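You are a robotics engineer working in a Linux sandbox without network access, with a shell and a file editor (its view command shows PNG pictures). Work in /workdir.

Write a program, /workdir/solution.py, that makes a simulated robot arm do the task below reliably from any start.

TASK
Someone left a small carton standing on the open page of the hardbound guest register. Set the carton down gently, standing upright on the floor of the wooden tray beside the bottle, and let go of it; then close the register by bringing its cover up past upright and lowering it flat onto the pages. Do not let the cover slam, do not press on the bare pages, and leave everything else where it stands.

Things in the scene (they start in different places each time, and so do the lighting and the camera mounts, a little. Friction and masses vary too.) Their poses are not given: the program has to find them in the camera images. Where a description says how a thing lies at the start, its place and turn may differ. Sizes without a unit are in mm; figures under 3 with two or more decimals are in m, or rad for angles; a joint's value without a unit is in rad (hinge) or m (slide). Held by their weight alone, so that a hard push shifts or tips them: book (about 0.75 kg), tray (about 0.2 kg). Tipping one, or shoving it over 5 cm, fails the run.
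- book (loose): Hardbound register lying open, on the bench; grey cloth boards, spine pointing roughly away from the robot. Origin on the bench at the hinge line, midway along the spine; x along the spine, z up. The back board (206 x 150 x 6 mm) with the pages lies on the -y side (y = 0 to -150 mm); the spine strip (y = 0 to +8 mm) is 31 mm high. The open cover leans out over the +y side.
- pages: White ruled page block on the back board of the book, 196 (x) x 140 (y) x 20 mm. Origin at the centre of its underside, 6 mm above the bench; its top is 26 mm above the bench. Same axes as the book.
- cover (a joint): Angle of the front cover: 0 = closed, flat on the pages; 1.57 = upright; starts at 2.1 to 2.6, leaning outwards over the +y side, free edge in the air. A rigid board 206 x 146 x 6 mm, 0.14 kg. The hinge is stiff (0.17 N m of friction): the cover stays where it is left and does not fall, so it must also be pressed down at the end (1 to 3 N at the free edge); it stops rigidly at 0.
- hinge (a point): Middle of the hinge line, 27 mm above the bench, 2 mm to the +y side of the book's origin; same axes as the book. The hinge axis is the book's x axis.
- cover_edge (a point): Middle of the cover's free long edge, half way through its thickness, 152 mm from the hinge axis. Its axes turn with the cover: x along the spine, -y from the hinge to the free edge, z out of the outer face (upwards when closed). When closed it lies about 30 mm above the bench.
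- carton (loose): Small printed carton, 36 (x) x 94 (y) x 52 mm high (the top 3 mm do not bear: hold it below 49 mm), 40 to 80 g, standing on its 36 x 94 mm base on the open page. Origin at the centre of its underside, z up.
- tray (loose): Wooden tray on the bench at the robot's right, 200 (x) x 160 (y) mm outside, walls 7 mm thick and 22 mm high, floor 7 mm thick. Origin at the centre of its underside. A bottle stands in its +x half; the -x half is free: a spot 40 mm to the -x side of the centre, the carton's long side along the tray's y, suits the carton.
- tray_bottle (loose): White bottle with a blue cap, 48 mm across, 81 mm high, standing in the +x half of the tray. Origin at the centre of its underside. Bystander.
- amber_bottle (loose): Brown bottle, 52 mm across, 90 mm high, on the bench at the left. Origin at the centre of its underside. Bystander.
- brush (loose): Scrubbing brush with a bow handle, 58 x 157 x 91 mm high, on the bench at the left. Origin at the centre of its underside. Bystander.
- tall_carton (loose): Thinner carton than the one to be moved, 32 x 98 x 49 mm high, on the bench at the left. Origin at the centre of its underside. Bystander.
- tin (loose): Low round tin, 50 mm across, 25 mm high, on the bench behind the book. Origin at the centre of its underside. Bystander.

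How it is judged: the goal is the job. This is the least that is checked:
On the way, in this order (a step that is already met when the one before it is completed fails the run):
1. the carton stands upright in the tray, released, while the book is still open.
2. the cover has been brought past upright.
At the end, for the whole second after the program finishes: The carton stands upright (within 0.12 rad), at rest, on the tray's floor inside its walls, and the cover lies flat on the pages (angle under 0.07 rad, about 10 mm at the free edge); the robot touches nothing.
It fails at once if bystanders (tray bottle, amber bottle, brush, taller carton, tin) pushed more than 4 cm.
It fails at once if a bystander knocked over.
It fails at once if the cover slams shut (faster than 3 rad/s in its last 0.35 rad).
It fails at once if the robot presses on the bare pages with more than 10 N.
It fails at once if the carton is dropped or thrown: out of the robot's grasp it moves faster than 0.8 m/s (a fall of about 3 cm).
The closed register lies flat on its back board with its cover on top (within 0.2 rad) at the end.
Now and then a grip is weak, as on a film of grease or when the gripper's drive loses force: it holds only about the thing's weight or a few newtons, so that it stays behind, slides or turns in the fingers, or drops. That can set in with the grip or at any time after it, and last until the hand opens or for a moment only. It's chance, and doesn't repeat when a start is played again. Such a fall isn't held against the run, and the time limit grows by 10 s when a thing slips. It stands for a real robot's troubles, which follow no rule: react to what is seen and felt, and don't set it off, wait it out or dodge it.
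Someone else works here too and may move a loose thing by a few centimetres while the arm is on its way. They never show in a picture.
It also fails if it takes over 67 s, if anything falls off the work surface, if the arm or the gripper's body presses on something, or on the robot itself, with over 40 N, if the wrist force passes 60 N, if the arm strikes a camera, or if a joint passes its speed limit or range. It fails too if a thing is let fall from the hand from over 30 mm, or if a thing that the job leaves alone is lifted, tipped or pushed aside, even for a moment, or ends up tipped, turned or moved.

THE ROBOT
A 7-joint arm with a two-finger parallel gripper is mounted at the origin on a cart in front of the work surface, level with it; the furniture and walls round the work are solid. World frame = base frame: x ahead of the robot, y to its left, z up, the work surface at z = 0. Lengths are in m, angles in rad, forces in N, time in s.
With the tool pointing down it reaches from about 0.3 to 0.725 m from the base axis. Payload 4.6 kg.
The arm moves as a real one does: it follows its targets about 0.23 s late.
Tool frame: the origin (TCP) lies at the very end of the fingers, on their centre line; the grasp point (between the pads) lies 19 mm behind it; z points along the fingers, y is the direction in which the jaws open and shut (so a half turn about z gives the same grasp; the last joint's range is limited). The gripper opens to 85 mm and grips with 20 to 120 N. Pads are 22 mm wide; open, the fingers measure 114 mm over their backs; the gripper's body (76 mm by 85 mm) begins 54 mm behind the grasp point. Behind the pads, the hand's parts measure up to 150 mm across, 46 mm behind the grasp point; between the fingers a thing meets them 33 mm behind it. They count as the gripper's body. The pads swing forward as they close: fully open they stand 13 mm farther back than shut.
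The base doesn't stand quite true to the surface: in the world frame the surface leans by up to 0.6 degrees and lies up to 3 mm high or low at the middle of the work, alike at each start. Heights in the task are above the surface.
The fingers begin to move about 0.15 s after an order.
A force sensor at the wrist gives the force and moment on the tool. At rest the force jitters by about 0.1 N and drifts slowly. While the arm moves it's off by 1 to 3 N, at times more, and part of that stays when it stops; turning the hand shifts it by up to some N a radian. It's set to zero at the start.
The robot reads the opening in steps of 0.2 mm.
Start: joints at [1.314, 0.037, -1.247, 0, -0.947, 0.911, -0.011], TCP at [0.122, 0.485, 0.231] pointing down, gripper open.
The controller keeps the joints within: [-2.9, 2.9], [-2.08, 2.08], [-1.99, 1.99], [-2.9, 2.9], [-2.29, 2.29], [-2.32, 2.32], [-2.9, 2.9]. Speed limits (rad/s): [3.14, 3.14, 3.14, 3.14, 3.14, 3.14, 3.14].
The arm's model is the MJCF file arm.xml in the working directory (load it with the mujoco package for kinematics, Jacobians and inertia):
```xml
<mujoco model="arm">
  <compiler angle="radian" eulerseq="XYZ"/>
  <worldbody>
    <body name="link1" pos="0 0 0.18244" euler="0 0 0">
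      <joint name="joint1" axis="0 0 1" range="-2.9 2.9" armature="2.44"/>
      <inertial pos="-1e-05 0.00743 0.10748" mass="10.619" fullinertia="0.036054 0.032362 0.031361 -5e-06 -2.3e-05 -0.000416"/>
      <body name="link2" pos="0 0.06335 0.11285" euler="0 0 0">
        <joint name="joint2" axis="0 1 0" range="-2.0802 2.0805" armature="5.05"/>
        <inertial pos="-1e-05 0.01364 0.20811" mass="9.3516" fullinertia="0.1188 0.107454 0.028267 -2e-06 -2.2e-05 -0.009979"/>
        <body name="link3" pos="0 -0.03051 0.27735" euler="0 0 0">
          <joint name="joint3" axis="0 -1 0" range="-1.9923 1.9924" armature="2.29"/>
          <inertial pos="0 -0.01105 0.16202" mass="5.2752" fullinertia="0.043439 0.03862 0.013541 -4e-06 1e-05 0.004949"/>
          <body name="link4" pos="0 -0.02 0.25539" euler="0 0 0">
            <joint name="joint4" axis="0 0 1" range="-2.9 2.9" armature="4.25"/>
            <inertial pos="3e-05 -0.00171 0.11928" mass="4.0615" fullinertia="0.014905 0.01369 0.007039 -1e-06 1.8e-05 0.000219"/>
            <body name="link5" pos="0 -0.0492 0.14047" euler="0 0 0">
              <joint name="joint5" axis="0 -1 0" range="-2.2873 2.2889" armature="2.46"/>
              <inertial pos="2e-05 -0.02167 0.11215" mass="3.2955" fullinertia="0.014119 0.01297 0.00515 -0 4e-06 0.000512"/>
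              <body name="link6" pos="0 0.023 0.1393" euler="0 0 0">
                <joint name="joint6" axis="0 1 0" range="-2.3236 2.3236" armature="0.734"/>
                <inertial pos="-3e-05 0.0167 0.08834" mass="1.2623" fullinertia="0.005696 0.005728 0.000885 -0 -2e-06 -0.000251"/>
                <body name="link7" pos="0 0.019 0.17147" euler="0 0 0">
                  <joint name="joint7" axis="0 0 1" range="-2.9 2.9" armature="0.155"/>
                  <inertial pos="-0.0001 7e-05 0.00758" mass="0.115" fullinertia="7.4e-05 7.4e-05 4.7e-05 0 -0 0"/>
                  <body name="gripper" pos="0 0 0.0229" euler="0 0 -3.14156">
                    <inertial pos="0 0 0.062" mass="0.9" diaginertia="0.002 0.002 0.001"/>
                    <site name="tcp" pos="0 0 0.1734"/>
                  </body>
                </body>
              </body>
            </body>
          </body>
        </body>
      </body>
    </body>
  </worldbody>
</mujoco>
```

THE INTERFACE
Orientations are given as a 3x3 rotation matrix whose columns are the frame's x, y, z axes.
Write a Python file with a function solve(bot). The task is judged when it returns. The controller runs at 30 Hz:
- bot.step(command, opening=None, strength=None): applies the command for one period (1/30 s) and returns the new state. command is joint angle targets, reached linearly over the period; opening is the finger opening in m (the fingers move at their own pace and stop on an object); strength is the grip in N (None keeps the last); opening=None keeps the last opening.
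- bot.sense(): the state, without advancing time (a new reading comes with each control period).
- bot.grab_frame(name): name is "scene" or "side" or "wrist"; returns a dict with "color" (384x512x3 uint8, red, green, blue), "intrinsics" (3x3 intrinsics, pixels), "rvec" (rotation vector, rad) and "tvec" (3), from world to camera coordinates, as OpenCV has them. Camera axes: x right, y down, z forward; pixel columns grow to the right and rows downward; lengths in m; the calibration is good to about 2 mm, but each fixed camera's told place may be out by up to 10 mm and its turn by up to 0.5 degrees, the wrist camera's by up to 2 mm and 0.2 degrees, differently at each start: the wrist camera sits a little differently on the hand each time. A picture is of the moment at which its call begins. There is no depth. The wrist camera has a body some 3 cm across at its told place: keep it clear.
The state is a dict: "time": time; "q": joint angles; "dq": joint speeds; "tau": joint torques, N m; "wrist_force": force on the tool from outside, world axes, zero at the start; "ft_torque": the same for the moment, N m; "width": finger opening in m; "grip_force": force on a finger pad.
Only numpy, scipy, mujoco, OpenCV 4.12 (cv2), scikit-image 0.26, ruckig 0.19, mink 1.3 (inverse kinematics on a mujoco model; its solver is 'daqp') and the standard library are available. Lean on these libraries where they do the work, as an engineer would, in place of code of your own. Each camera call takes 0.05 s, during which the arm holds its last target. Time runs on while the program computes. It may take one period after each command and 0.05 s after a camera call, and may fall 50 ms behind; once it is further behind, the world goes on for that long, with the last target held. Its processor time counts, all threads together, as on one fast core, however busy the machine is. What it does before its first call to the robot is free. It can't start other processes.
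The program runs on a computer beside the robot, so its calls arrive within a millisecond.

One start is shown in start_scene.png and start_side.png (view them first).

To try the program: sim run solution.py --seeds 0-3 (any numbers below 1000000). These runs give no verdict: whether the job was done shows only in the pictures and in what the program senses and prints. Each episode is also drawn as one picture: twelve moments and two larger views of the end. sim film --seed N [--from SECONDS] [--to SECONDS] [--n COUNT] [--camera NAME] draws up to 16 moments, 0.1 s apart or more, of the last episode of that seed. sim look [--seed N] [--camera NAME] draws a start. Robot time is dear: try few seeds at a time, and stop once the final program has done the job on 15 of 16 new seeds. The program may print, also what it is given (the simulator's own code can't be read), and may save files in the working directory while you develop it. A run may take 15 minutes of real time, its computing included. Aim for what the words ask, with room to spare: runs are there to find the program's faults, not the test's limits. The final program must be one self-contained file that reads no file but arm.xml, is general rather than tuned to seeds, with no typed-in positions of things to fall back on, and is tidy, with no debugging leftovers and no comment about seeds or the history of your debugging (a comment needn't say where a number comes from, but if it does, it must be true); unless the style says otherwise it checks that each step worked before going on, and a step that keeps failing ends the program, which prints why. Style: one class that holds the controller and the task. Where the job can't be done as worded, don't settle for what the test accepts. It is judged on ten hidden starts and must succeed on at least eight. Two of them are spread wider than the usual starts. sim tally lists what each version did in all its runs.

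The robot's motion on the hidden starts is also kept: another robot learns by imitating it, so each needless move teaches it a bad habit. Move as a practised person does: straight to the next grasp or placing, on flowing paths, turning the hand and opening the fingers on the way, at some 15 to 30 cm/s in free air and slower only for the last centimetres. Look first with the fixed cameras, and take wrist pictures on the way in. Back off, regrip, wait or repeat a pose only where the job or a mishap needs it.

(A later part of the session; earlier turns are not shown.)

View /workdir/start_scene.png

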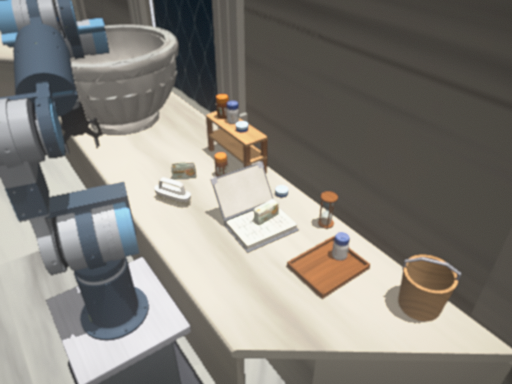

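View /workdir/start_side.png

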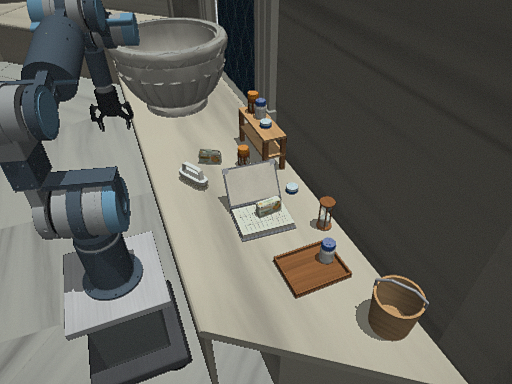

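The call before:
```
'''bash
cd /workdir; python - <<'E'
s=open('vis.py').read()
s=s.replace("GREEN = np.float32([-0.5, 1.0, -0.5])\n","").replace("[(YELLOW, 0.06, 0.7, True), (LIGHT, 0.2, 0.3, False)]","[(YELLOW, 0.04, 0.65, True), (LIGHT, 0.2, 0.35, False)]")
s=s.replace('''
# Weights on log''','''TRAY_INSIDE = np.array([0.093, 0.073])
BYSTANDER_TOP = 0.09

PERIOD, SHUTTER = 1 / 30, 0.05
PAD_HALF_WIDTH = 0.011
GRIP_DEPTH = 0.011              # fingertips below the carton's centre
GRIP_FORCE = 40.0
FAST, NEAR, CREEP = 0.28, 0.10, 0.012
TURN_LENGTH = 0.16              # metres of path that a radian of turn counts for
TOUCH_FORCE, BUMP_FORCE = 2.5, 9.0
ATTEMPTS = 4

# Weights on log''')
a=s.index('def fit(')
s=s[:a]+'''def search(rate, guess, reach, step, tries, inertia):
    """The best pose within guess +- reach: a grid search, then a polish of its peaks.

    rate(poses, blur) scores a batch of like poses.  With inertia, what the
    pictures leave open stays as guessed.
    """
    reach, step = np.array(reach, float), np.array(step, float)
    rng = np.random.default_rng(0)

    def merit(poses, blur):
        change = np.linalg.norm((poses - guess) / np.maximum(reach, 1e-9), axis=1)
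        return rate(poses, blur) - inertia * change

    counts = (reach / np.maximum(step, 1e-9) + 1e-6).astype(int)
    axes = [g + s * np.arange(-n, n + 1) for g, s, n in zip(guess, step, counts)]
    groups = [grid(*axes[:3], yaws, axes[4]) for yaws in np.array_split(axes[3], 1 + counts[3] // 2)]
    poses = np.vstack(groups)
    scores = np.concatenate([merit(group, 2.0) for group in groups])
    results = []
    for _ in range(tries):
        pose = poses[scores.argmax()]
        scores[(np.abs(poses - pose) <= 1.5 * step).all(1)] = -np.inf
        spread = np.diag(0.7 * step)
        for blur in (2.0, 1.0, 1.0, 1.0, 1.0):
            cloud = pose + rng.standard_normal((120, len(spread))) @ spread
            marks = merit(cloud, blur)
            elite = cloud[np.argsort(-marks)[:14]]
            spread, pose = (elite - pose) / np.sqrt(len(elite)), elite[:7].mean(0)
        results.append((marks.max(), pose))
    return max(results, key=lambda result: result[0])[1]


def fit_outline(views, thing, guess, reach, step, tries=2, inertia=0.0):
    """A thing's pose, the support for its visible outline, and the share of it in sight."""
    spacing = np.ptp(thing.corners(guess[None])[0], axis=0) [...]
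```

View /workdir/pics/z.png

```text
seed 3: ran (17.57 s, 0.27 s of it while the program computed)
  peaks (forces smoothed over 0.04 s; joint_speed as a share of its limit): {'wrist_N': 19.96, 'joint_speed': 0.29}
  printed:
seed 3 drawn, picture: /workdir/pics/film_36_3.png
1 run
1 side 0.05 book [0.522  0.1006 0.     0.1113 2.5451] sc 0.51 seen 1.00  151ms
1 side 0.05 book [0.5174 0.1028 0.     0.132  2.4743] sc 0.56 seen 1.00  11ms
1 side 0.05 book [0.5247 0.0979 0.     0.1167 2.5665] sc 0.61 seen 1.00  15ms
1 side 0.05 tray [ 0.5447 -0.224   0.     -0.0251  0.    ] sc 0.43 seen 1.00  63ms
1 side 0.05 carton [ 0.506   0.0073  0.0515 -0.1389  0.    ] sc 0.45 seen 1.00  63ms
2 wrist 2.27 carton [ 0.4737  0.0726  0.0515 -0.408   0.    ] sc 0.15 seen 0.65  20ms
3 wrist 2.52 carton [ 0.5036  0.0073  0.0515 -0.1656  0.    ] sc 0.47 seen 0.62  20ms
4 wrist 2.77 carton [ 0.5033  0.0092  0.0515 -0.1332  0.    ] sc 0.41 seen 1.00  15ms
5 wrist 3.02 carton [ 0.5037  0.01    0.0515 -0.1315  0.    ] sc 0.46 seen 1.00  11ms
6 wrist 3.27 carton [ 0.5053  0.0111  0.0515 -0.1311  0.    ] sc 0.43 seen 1.00  15ms
7 wrist 3.52 carton [ 0.5049  0.0115  0.0515 -0.1338  0.    ] sc 0.37 seen 1.00  16ms
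8 wrist 3.77 carton [ 0.5042  0.0114  0.0515 -0.1287  0.    ] sc 0.27 seen 1.00  15ms
9 wrist 4.02 carton [ 0.5046  0.0126  0.0515 -0.136   0.    ] sc 0.25 seen 1.00  16ms
10 wrist 5.03 label [ 0.507   0.0124  0.0465 -0.1519 -0.1257] sc 0.96 seen 1.00  19ms
10 wrist 5.03 tray [ 0.5447 -0.224   0.     -0.0251  0.    ] sc 0.00 seen 0.00  12ms
11 wrist 5.28 label [ 0.5071  0.0123  0.0466 -0.1487 -0.1362] sc 0.96 seen 1.00  19ms
11 wrist 5.28 tray [ 0.5447 -0.224   0.     -0.0251  0.    ] sc 0.00 seen 0.00  15ms
12 wrist 5.53 label [ 0.5085  0.0098  0.0674 -0.1354 -0.1751] sc 0.95 seen 1.00  19ms
12 wrist 5.53 tray [ 0.5447 -0.224   0.     -0.0251  0.    ] sc 0.00 seen 0.00  11ms
13 wrist 5.78 label [ 0.5074 -0.0018  0.0846 -0.2355 -0.1445] sc 0.96 seen 1.00  23ms
13 wrist 5.78 tray [ 0.5438 -0.2263  0.     -0.0245  0.    ] sc 0.02 seen 0.19  11ms
14 wrist 6.03 label [ 0.5057 -0.0284  0.0905 -0.4004 -0.1207] sc 0.96 seen 1.00  19ms
14 wrist 6.03 tray [ 0.5365 -0.2276  0.     -0.0318  0.    ] sc 0.53 seen 0.21  11ms
15 wrist 6.28 label [ 0.5041 -0.066   0.092  -0.6313 -0.1351] sc 0.96 seen 1.00  22ms
15 wrist 6.28 tray [ 0.5372 -0.2265  0.     -0.0368  0.    ] sc 0.53 seen 0.25  15ms
16 wrist 6.53 label [ 0.501  -0.106   0.0904 -0.8714 -0.1516] sc 0.96 seen 1.00  19ms
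16 wrist 6.53 tray [ 0.5379 -0.2254  0.     -0.0388  0.    ] sc 0.54 seen 0.27  15ms
17 wrist 6.78 label [ 0.4962 -0.1408  0.084  -1.0766 -0.1471] sc 0.96 seen 1.00  19ms
17 wrist 6.78 tray [ 0.539  -0.2246  0.     -0.0387  0.    ] sc 0.48 seen 0.36  15ms
18 wrist 7.03 label [ 0.4944 -0.1729  0.083  -1.3156 -0.093 ] sc 0.96 seen 1.00  19ms
18 wrist 7.03 tray [ 0.5396 -0.2237  0.     -0.0371  0.    ] sc 0.54 seen 0.32  11ms
19 wrist 7.28 label [ 0.4936 -0.2007  0.0808 -1.487  -0.103 ] sc 0.96 seen 1.00  19ms
19 wrist 7.28 tray [ 0.5395 -0.2244  0.     -0.0203  0.    ] sc 0.49 seen 0.35  12ms
20 wrist 7.53 label [ 0.4933 -0.2178  0.07   -1.5825 -0.1216] sc 0.96 seen 1.00  19ms
20 wrist 7.53 tray [ 0.5399 -0.2253  0.     -0.0329  0.    ] sc 0.53 seen 0.39  11ms
21 wrist 9.88 book [0.5174 0.0303 0.     0.1241 2.4815] sc 0.49 seen 0.09  29ms
22 wrist 10.13 book [0.5169 0.1076 0.     0.1216 2.5173] sc 0.61 seen 0.07  27ms
23 wrist 10.38 book [0.5219 0.1046 0.     0.1158 2.5198] sc 0.10 seen 0.01  27ms
24 wrist 10.63 book [0.5184 0.1029 0.     0.1207 2.5207] sc 0.52 seen 0.23  33ms
25 wrist 10.88 book [0.5181 0.1013 0.     0.1176 2.5215] sc 0.47 seen 0.41  27ms
26 wrist 11.13 book [0.5181 0.0997 0.     0.1199 2.5209] sc 0.43 seen 0.61  27ms
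27 wrist 11.38 book [0.5183 0.1024 0.     0.1128 2.5055] sc 0.35 seen 0.64  31ms
28 wrist 11.63 book [0.5179 0.1001 0.     0.1182 2.4624] sc 0.41 seen 0.56  31ms
29 wrist 11.88 book [0.5175 0.0998 0.     0.1173 2.4628] sc 0.47 seen 0.61  27ms
30 wrist 12.13 book [0.5173 0.0999 0.     0.117  2.4614] sc 0.51 seen 0.60  29ms
0.40 cz 0.2310 [0.1216 0.4848 0.2311] v 0.001 [-0.1 -0.2  0.1] w 0.0855 g 0.0
0.50 cz 0.2309 [0.1216 0.4848 0.2311] v 0.001 [-0.1 -0.2 -0.1] w 0.0855 g 0.0
0.60 cz 0.2305 [0.122  0.4843 0.2314] v 0.019 [-0.5  0.4  0.1] w 0.0754 g 0.0
0.70 cz 0.2297 [0.1245 0.4813 0.231 ] v 0.062 [-0.2  0.3 -0. ] w 0.0700 g 0.0
0.80 cz 0.2286 [0.13   0.4745 0.2305] v 0.115 [-0.5  0.6 -1.1] w 0.0700 g 0.0
0.90 cz 0.2273 [0.1392 0.4634 0.2298] v 0.173 [-0.1  1.4 -0.9] w 0.0700 g 0.0
1.00 cz 0.2260 [0.1518 0.4483 0.2289] v 0.215 [-0.4  0.4 -0.6] w 0.0700 g 0.0
1.10 cz 0.2246 [0.1664 0.4307 0.2279] v 0.239 [ 0.4  0.2 -0.6] w 0.0700 g 0.0
1.20 cz 0.2233 [0.182  0.4117 0.2266] v 0.252 [-0.2 -0.4 -0.8] w 0.0700 g 0.0
1.30 cz 0.2219 [0.198  0.3919 0.2253] v 0.257 [-0.1 -0.6 -0.3] w 0.0700 g 0.0
1.40 cz 0.2206 [0.2143 0.3719 0.224 ] v 0.259 [ 0.3 -0.7 -0.6] w 0.0700 g 0.0
1.50 cz 0.2192 [0.2306 0.3517 0.2226] v 0.260 [-0.7 -0.5 -1.2] w 0.0700 g 0.0
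1.60 cz 0.2179 [0.2469 0.3314 0.2212] v 0.260 [-0.4 -1.3  1.1] w 0.0700 g 0.0
1.70 cz 0.2165 [0.2632 0.3112 0.2198] v 0.260 [ 0.6 -0.4  1. ] w 0.0700 g 0.0
1.80 cz 0.2152 [0.2795 0.2909 0.2184] v 0.260 [ 0.4 -1.  -0.5] w 0.0700 g 0.0
1.90 cz 0.2138 [0.2958 0.2707 0.217 ] v 0.260 [ 0.2 -1.4 -1.4] w 0.0700 g 0.0
2.00 cz 0.2125 [0.3121 0.2504 0.2156] v 0.260 [-0.2 -0.3  0.5] w 0.0700 g 0.0
2.10 cz 0.2111 [0.3278 0.2298 0.2144] v 0.260 [-1.1 -1.   0.3] w 0.0700 g 0.0
2.20 cz 0.2098 [0.3436 0.2093 0.2124] v 0.260 [-0.  -0.2 -0.7] w 0.0700 g 0.0
2.35 cz 0.2075 [0.3689 0.1789 0.2103] v 0.254 [ 1.2 -0.4 -0.4] w 0.0700 g 0.0
2.45 cz 0.2053 [0.3845 0.1592 0.2089] v 0.252 [-0.3 -1.5  0.2] w 0.0700 g 0.0
2.60 cz 0.2019 [0.4067 0.1314 0.2062] v 0.211 [ 0.8 -1.4 -1.3] w 0.0700 g 0.0
2.70 cz 0.1988 [0.4185 0.1162 0.2042] v 0.184 [ 0.6 -0.8 -1.4] w 0.0700 g 0.0
2.85 cz 0.1916 [0.4352 0.095  0.2001] v 0.177 [ 1.2 -1.5 -0.2] w 0.0700 g 0.0
2.95 cz 0.1850 [0.4458 0.0817 0.1964] v 0.175 [-0.4 -1.3 -0.8] w 0.0700 g 0.0
3.10 cz 0.1714 [0.4611 0.0614 0.1881] v 0.174 [-1.2 -1.9 -0.5] w 0.0700 g 0.0
3.20 cz 0.1617 [0.4713 0.049  0.1809] v 0.179 [ 0.1 -1.4 -0.2] w 0.0700 g 0.0
3.35 cz 0.1489 [0.4851 0.0328 0.1678] v 0.145 [ 0.2 -1.9 -1. ] w 0.0700 g 0.0
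3.45 cz 0.1366 [0.4917 0.0251 0.1593] v 0.127 [-0.6 -1.3 -0.4] w 0.0700 g 0.0
3.60 cz 0.1145 [0.5003 0.0169 0.1437] v 0.137 [-0.2 -1.4 -0.2] w 0.0700 g 0.0
3.70 cz 0.1028 [0.5028 0.0139 0.1309] v 0.136 [ 0.4 -1.4 -0.3] w 0.0700 g 0.0
3.85 cz 0.0926 [0.5043 0.0122 0.1122] v 0.106 [-0.4 -1.7 -0.8] w 0.0700 g 0.0
3.95 cz 0.0836 [0.5046 0.0118 0.1029] v 0.087 [ 0.4 -1.1 -0.2] w 0.0700 g 0.0
4.10 cz 0.0686 [0.505  0.0116 0.0894] v 0.093 [-0.1 -1.4 -0. ] w 0.0700 g 0.0
4.20 cz 0.0586 [0.505  0.0116 0.0801] v 0.096 [ 1.  -1.2 -0.2] w 0.0700 g 0.0
4.30 cz 0.0487 [0.5051 0.0116 0.0703] v 0.099 [ 0.4 -1.3  0.1] w 0.0700 g 0.0
4.40 cz 0.0419 [0.505  0.0115 0.0605] v 0.096 [ 0.2 -1.5  0. ] w 0.0700 g 0.0
4.50 cz 0.0405 [0.5049 0.0115 0.0518] v 0.074 [-0.3 -1.2 -0.5] w 0.0700 g 0.0
4.60 cz 0.0405 [0.5048 0.0115 0.0461] v 0.041 [ 0.2 -1.4 -0.2] w 0.0700 g 0.0
4.70 cz 0.0405 [0.5049 0.0115 0.0432] v 0.019 [-0.  -0.9  0.1] w 0.0700 g 0.0
4.80 cz 0.0405 [0.5049 0.0115 0.0418] v 0.010 [-0.2 -1.2 -0.8] w 0.0642 g 0.0
4.90 cz 0.0405 [0.5049 0.0115 0.0412] v 0.004 [-0.4 -1.1 -0.3] w 0.0495 g 0.0
5.00 cz 0.0405 [0.505  0.0115 0.041 ] v 0.007 [-7.1  0.2 22. ] w 0.0353 g 37.4
5.15 cz 0.0438 [0.505  0.0115 0.041 ] v 0.001 [-5.7  0.4 18.7] w 0.0353 g 38.5
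5.25 cz 0.0537 [0.505  0.0115 0.0412] v 0.012 [-0.1 -1.2 -1.4] w 0.0353 g 39.8
5.40 cz 0.0734 [0.5047 0.0115 0.0499] v 0.089 [ 0.1 -1.1 -0.8] w 0.0353 g 39.8
5.50 cz 0.0791 [0.505  0.0106 0.06  ] v 0.105 [-0.2 -1.3 -1.2] w 0.0353 g 39.8
5.65 cz 0.0834 [0.5051 0.0055 0.0727] v 0.076 [ 0.5 -0.9 -0.2] w 0.0353 g 39.8
5.75 cz 0.0855 [0.5048 0.     0.0778] v 0.079 [ 0.4 -0.7 -0.2] w 0.0353 g 39.8
5.90 cz 0.0869 [ 0.5043 -0.0128  0.083 ] v 0.104 [-1.1 -0.4 -0.7] w 0.0353 g 39.8
6.00 cz 0.0865 [ 0.504  -0.0244  0.0849] v 0.130 [-1.2 -1.1 -1.2] w 0.0353 g 39.8
6.15 cz 0.0851 [ 0.5034 -0.0455  0.0864] v 0.143 [-0.4 -1.8 -0.9] w 0.0353 g 39.8
6.25 cz 0.0843 [ 0.502  -0.0604  0.0861] v 0.153 [-0.7 -0.9 -0.5] w 0.0353 g 39.8
6.40 cz 0.0829 [ 0.4997 -0.0837  0.0851] v 0.151 [ 0.3 -0.6 -1.7] w 0.0353 g 39.8
6.50 cz 0.0820 [ 0.4983 -0.099   0.0843] v 0.155 [-0.8 -1.5 -0.5] w 0.0353 g 39.8
6.65 cz 0.0808 [ 0.4965 -0.1217  0.083 ] v 0.140 [-0.3 -0.7 -1.2] w 0.0353 g 39.8
6.75 cz 0.0800 [ 0.4955 -0.1354  0.0822] v 0.137 [ 0.3 -0.7 -0.4] w 0.0353 g 39.8
6.90 cz 0.0787 [ 0.4943 -0.1562  0.081 ] v 0.133 [-0.6 -1.5 -1.5] w 0.0353 g 39.8
7.00 cz 0.0773 [ 0.4936 -0.1695  0.0802] v 0.133 [-0.2 -1.8 -0.7] w 0.0353 g 39.8
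7.15 cz 0.0739 [ 0.4928 -0.1878  0.0784] v 0.104 [ 0.1 -1.5 -1.8] w 0.0353 g 39.8
7.25 cz 0.0699 [ 0.4924 -0.1972  0.0767] v 0.088 [-0.7 -1.7 -0.8] w 0.0353 g 39.8
7.40 cz 0.0594 [ 0.4916 -0.2083  0.072 ] v 0.074 [-1.4 -1.4 -1.1] w 0.0353 g 39.8
7.50 cz 0.0496 [ 0.4919 -0.2145  0.067 ] v 0.082 [-0.4 -1.7 -0.7] w 0.0353 g 39.8
7.65 cz 0.0388 [ 0.4925 -0.2204  0.0557] v 0.085 [-1.2 -2.  -0.6] w 0.0353 g 39.8
7.75 cz 0.0344 [ 0.4922 -0.222   0.0479] v 0.073 [-1.3 -1.5 -1.1] w 0.0353 g 39.8
7.85 cz 0.0331 [ 0.4922 -0.2228  0.0416] v 0.054 [-1.2 -2.2 -0.8] w 0.0353 g 39.8
7.95 cz 0.0310 [ 0.4922 -0.2232  0.0373] v 0.033 [-1.4 -1.5 -0.6] w 0.0353 g 39.8
8.05 cz 0.0284 [ 0.4924 -0.2235  0.0343] v 0.029 [-1.  -1.8 -0.5] w 0.0353 g 39.8
8.15 cz 0.0288 [ 0.4924 -0.2237  0.0317] v 0.022 [-1.1 -1.7 -0.9] w 0.0353 g 39.8
8.25 cz 0.0284 [ 0.4924 -0.2237  0.0301] v 0.009 [-1.1 -1.4 -1.2] w 0.0353 g 39.8
8.35 cz 0.0272 [ 0.4924 -0.2238  0.0293] v 0.008 [-0.9 -1.7 -0.8] w 0.0353 g 39.8
8.45 cz 0.0260 [ 0.4924 -0.2238  0.0284] v 0.010 [-1.2 -1.7 -0.9] w 0.0353 g 39.8
8.55 cz 0.0248 [ 0.4924 -0.2238  0.0273] v 0.012 [-1.1 -1.8 -1.1] w 0.0353 g 39.8
8.65 cz 0.0236 [ 0.4924 -0.2238  0.0261] v 0.012 [-1.  -1.4 -0.7] w 0.0353 g 39.8
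8.75 cz 0.0224 [ 0.4924 -0.2238  0.025 ] v 0.012 [-1.1 -1.3 -0.9] w 0.0353 g 39.8
8.85 cz 0.0212 [ 0.4924 -0.2238  0.0238] v 0.010 [-1.3 -0.   2.8] w 0.0353 g 40.2
8.95 cz 0.0236 [ 0.4926 -0.2239  0.0235] v 0.003 [-4.6  2.9 17.9] w 0.0353 g 42.0
9.05 cz 0.0236 [ 0.4927 -0.224   0.0235] v 0.000 [-4.7  2.5 16.4] w 0.0353 g 41.9
9.15 cz 0.0236 [ 0.4926 -0.2239  0.0233] v 0.000 [-1.2 -1.6 -0.2] w 0.0460 g 0.0
9.25 cz 0.0246 [ 0.4926 -0.2239  0.0233] v 0.000 [-1.4 -1.4 -0.3] w 0.0540 g 0.0
9.35 cz 0.0310 [ 0.4926 -0.2239  0.0233] v 0.004 [-1.3 -1.4 -0.4] w 0.0540 g 0.0
9.45 cz 0.0444 [ 0.4921 -0.2237  0.0257] v 0.049 [-1.5 -2.  -0.5] w 0.0540 g 0.0
9.55 cz 0.0634 [ 0.4921 -0.2237  0.0334] v 0.105 [-1.3 -2.  -0.5] w 0.0540 g 0.0
9.65 cz 0.0834 [ 0.4924 -0.2238  0.0463] v 0.151 [-1.4 -1.9 -0.9] w 0.0540 g 0.0
9.75 cz 0.1028 [ 0.4928 -0.224   0.0629] v 0.177 [-0.3 -1.5 -0.1] w 0.0540 g 0.0
9.85 cz 0.1193 [ 0.4931 -0.2225  0.081 ] v 0.185 [-0.9 -2.6  0. ] w 0.0540 g 0.0
10.00 cz 0.1352 [ 0.4933 -0.2126  0.107 ] v 0.176 [-1.2 -2.4 -0.8] w 0.0540 g 0.0
10.10 cz 0.1415 [ 0.4936 -0.2005  0.1206] v 0.191 [-0.6 -1.5 -0.2] w 0.0540 g 0.0
10.25 cz 0.1472 [ 0.4943 -0.175   0.1357] v 0.203 [-0.9 -3.  -0.3] w 0.0408 g 0.0
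10.35 cz 0.1493 [ 0.4947 -0.1535  0.1419] v 0.239 [-1.5 -2.1 -0.6] w 0.0257 g 0.0
10.50 cz 0.1523 [ 0.4938 -0.1158  0.1474] v 0.249 [-2.5 -2.   0.9] w 0.0031 g 0.0
10.60 cz 0.1543 [ 0.4948 -0.0899  0.1502] v 0.269 [-1.  -2.3 -0.2] w 0.0000 g 0.0
10.75 cz 0.1574 [ 0.4946 -0.0496  0.1534] v 0.258 [-0.6 -1.2 -1.2] w 0.0000 g 0.0
10.85 cz 0.1594 [ 0.4956 -0.0227  0.1558] v 0.272 [ 0.2 -0.8 -0.7] w 0.0000 g 0.0
11.00 cz 0.1624 [0.4951 0.0178 0.1584] v 0.262 [-0.  -2.3 -0.5] w 0.0000 g 0.0
11.10 cz 0.1642 [0.4954 0.0449 0.1606] v 0.276 [-0.7 -1.4 -0.2] w 0.0000 g 0.0
11.25 cz 0.1653 [0.4957 0.0852 0.1638] v 0.243 [-1.6 -0.5 -0.1] w 0.0000 g 0.0
11.35 cz 0.1653 [0.4951 0.1085 0.1651] v 0.224 [-1.2 -0.8  0.3] w 0.0000 g 0.0
11.50 cz 0.1639 [0.4941 0.1405 0.1661] v 0.198 [-1.2 -1.5 -0.1] w 0.0000 g 0.0
11.60 cz 0.1614 [0.4933 0.1605 0.166 ] v 0.199 [-0.8 -1.7 -0.1] w 0.0000 g 0.0
11.75 cz 0.1568 [0.4919 0.1902 0.1637] v 0.182 [-0.4 -1.2 -0.7] w 0.0000 g 0.0
11.85 cz 0.1526 [0.4905 0.2063 0.1611] v 0.147 [-0.6 -0.9 -0.7] w 0.0000 g 0.0
12.00 cz 0.1453 [0.4887 0.2243 0.156 ] v 0.108 [-0.7 -0.8 -0.2] w 0.0000 g 0.0
12.10 cz 0.1381 [0.4875 0.2329 0.1513] v 0.090 [-1.3 -1.6  0.5] w 0.0000 g 0.0
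12.25 cz 0.1237 [0.4857 0.2408 0.142 ] v 0.082 [-1.  -1.4  0.8] w 0.0000 g 0.0
12.35 cz 0.1151 [0.4859 0.2437 0.1345] v 0.084 [-0.9 -1.   0.3] w 0.0000 g 0.0
12.45 cz 0.1105 [0.4857 0.244  0.1259] v 0.084 [-0.7 -1.6 -0.3] w 0.0000 g 0.0
12.55 cz 0.1065 [0.4855 0.2435 0.1186] v 0.064 [-1.2 -1.6  0. ] w 0.0000 g 0.0
12.65 cz 0.1024 [0.4859 0.2422 0.1129] v 0.055 [-1.  -1.7  0. ] w 0.0000 g 0.0
12.75 cz 0.1030 [0.486  0.2393 0.1077] v 0.059 [-0.9 -1.9 -0.3] w 0.0000 g 0.0
12.85 cz 0.1058 [0.4861 0.2351 0.1048] v 0.047 [-1.1 -1.6 -0.5] w 0.0000 g 0.0
12.95 cz 0.1092 [0.4865 0.2305 0.1047] v 0.050 [-0.3 -1.1 -0.5] w 0.0000 g 0.0
13.05 cz 0.1144 [0.4873 0.2256 0.1066] v 0.055 [-1.8  2.   0.1] w 0.0000 g 1.4
13.15 cz 0.1211 [0.4884 0.2201 0.1102] v 0.075 [-0.9  0.5 -1.1] w 0.0000 g 1.0
13.25 cz 0.1274 [0.4891 0.2141 0.1151] v 0.080 [-1.8  0.3 -0.9] w 0.0000 g 1.0
13.35 cz 0.1338 [0.4898 0.2079 0.1207] v 0.089 [-1.4  0.3  0.4] w 0.0000 g 1.0
13.45 cz 0.1416 [0.4906 0.2006 0.1268] v 0.103 [-1.5  0.9 -0.1] w 0.0000 g 1.0
13.55 cz 0.1485 [0.4918 0.1914 0.1335] v 0.123 [-2.1  0.8 -0.8] w 0.0000 g 1.0
13.65 cz 0.1539 [0.4931 0.1805 0.1405] v 0.137 [-0.8  1.3  0.4] w 0.0000 g 1.0
13.75 cz 0.1578 [0.4947 0.1681 0.147 ] v 0.143 [-2.3  0.3  2.2] w 0.0000 g 0.9
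13.85 cz 0.1601 [0.4963 0.1546 0.1523] v 0.147 [-1.4 -0.2  0.6] w 0.0000 g 0.9
13.95 cz 0.1607 [0.4981 0.1405 0.1563] v 0.149 [-1.4  0.8  1.3] w 0.0000 g 0.8
14.05 cz 0.1596 [0.4997 0.1259 0.1587] v 0.149 [-2.6  1.2  2.1] w 0.0000 g 0.8
14.15 cz 0.1568 [0.5014 0.111  0.1596] v 0.150 [-2.   0.1  1.9] w 0.0000 g 0.8
14.25 cz 0.1524 [0.5032 0.0961 0.1588] v 0.150 [-1.4  0.2  1.2] w 0.0000 g 0.8
14.35 cz 0.1464 [0.5048 0.0815 0.1563] v 0.149 [-0.4 -0.4  1.4] w 0.0000 g 0.7
14.45 cz 0.1388 [0.5064 0.0671 0.1522] v 0.151 [-1.   0.2  1.4] w 0.0000 g 0.7
14.55 cz 0.1298 [0.5074 0.0532 0.1464] v 0.150 [-1.  -0.9  1.6] w 0.0000 g 0.7
14.65 cz 0.1195 [0.5087 0.0402 0.1392] v 0.149 [-0.6 -1.9  2. ] w 0.0000 g 0.6
14.75 cz 0.1080 [0.5101 0.0281 0.1306] v 0.149 [-0.9 -0.2  1.7] w 0.0000 g 0.6
14.85 cz 0.0954 [0.5114 0.0171 0.1206] v 0.146 [-1.6 -2.5  2. ] w 0.0000 g 0.6
14.95 cz 0.0822 [0.5127 0.0073 0.1099] v 0.148 [-1.  -1.4  1.6] w 0.0000 g 0.5
15.05 cz 0.0718 [ 0.5137 -0.0011  0.0979] v 0.144 [-1.6 -3.   1.1] w 0.0000 g 0.5
15.15 cz 0.0649 [ 0.5143 -0.0075  0.0862] v 0.120 [-0.1 -1.7  1.8] w 0.0000 g 0.4
15.25 cz 0.0569 [ 0.5149 -0.012   0.0763] v 0.100 [-1.5 -2.2  0.8] w 0.0000 g 0.4
15.35 cz 0.0482 [ 0.5155 -0.0153  0.0674] v 0.093 [-1.  -2.   0.4] w 0.0000 g 0.4
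15.45 cz 0.0439 [ 0.5159 -0.0175  0.0587] v 0.085 [-1.5 -2.3  0.8] w 0.0000 g 0.4
15.55 cz 0.0428 [ 0.516  -0.0188  0.0515] v 0.058 [-0.3 -2.3 -0.2] w 0.0000 g 0.3
15.65 cz 0.0400 [ 0.5161 -0.0198  0.0471] v 0.036 [-0.  -0.7  0.7] w 0.0000 g 0.3
15.75 cz 0.0356 [ 0.5163 -0.0205  0.0438] v 0.035 [-0.7 -1.1  0.4] w 0.0000 g 0.3
15.85 cz 0.0348 [ 0.5164 -0.0209  0.0402] v 0.034 [-1.4 -1.1 -0. ] w 0.0000 g 0.3
15.95 cz 0.0356 [ 0.5164 -0.0211  0.0375] v 0.018 [-0.9 -1.1  0.4] w 0.0000 g 0.3
16.05 cz 0.0368 [ 0.5165 -0.0213  0.0367] v 0.002 [-4.3  0.6 11.3] w 0.0000 g 5.9

real	0m22.321s
user	0m0.051s
sys	0m0.015s
```

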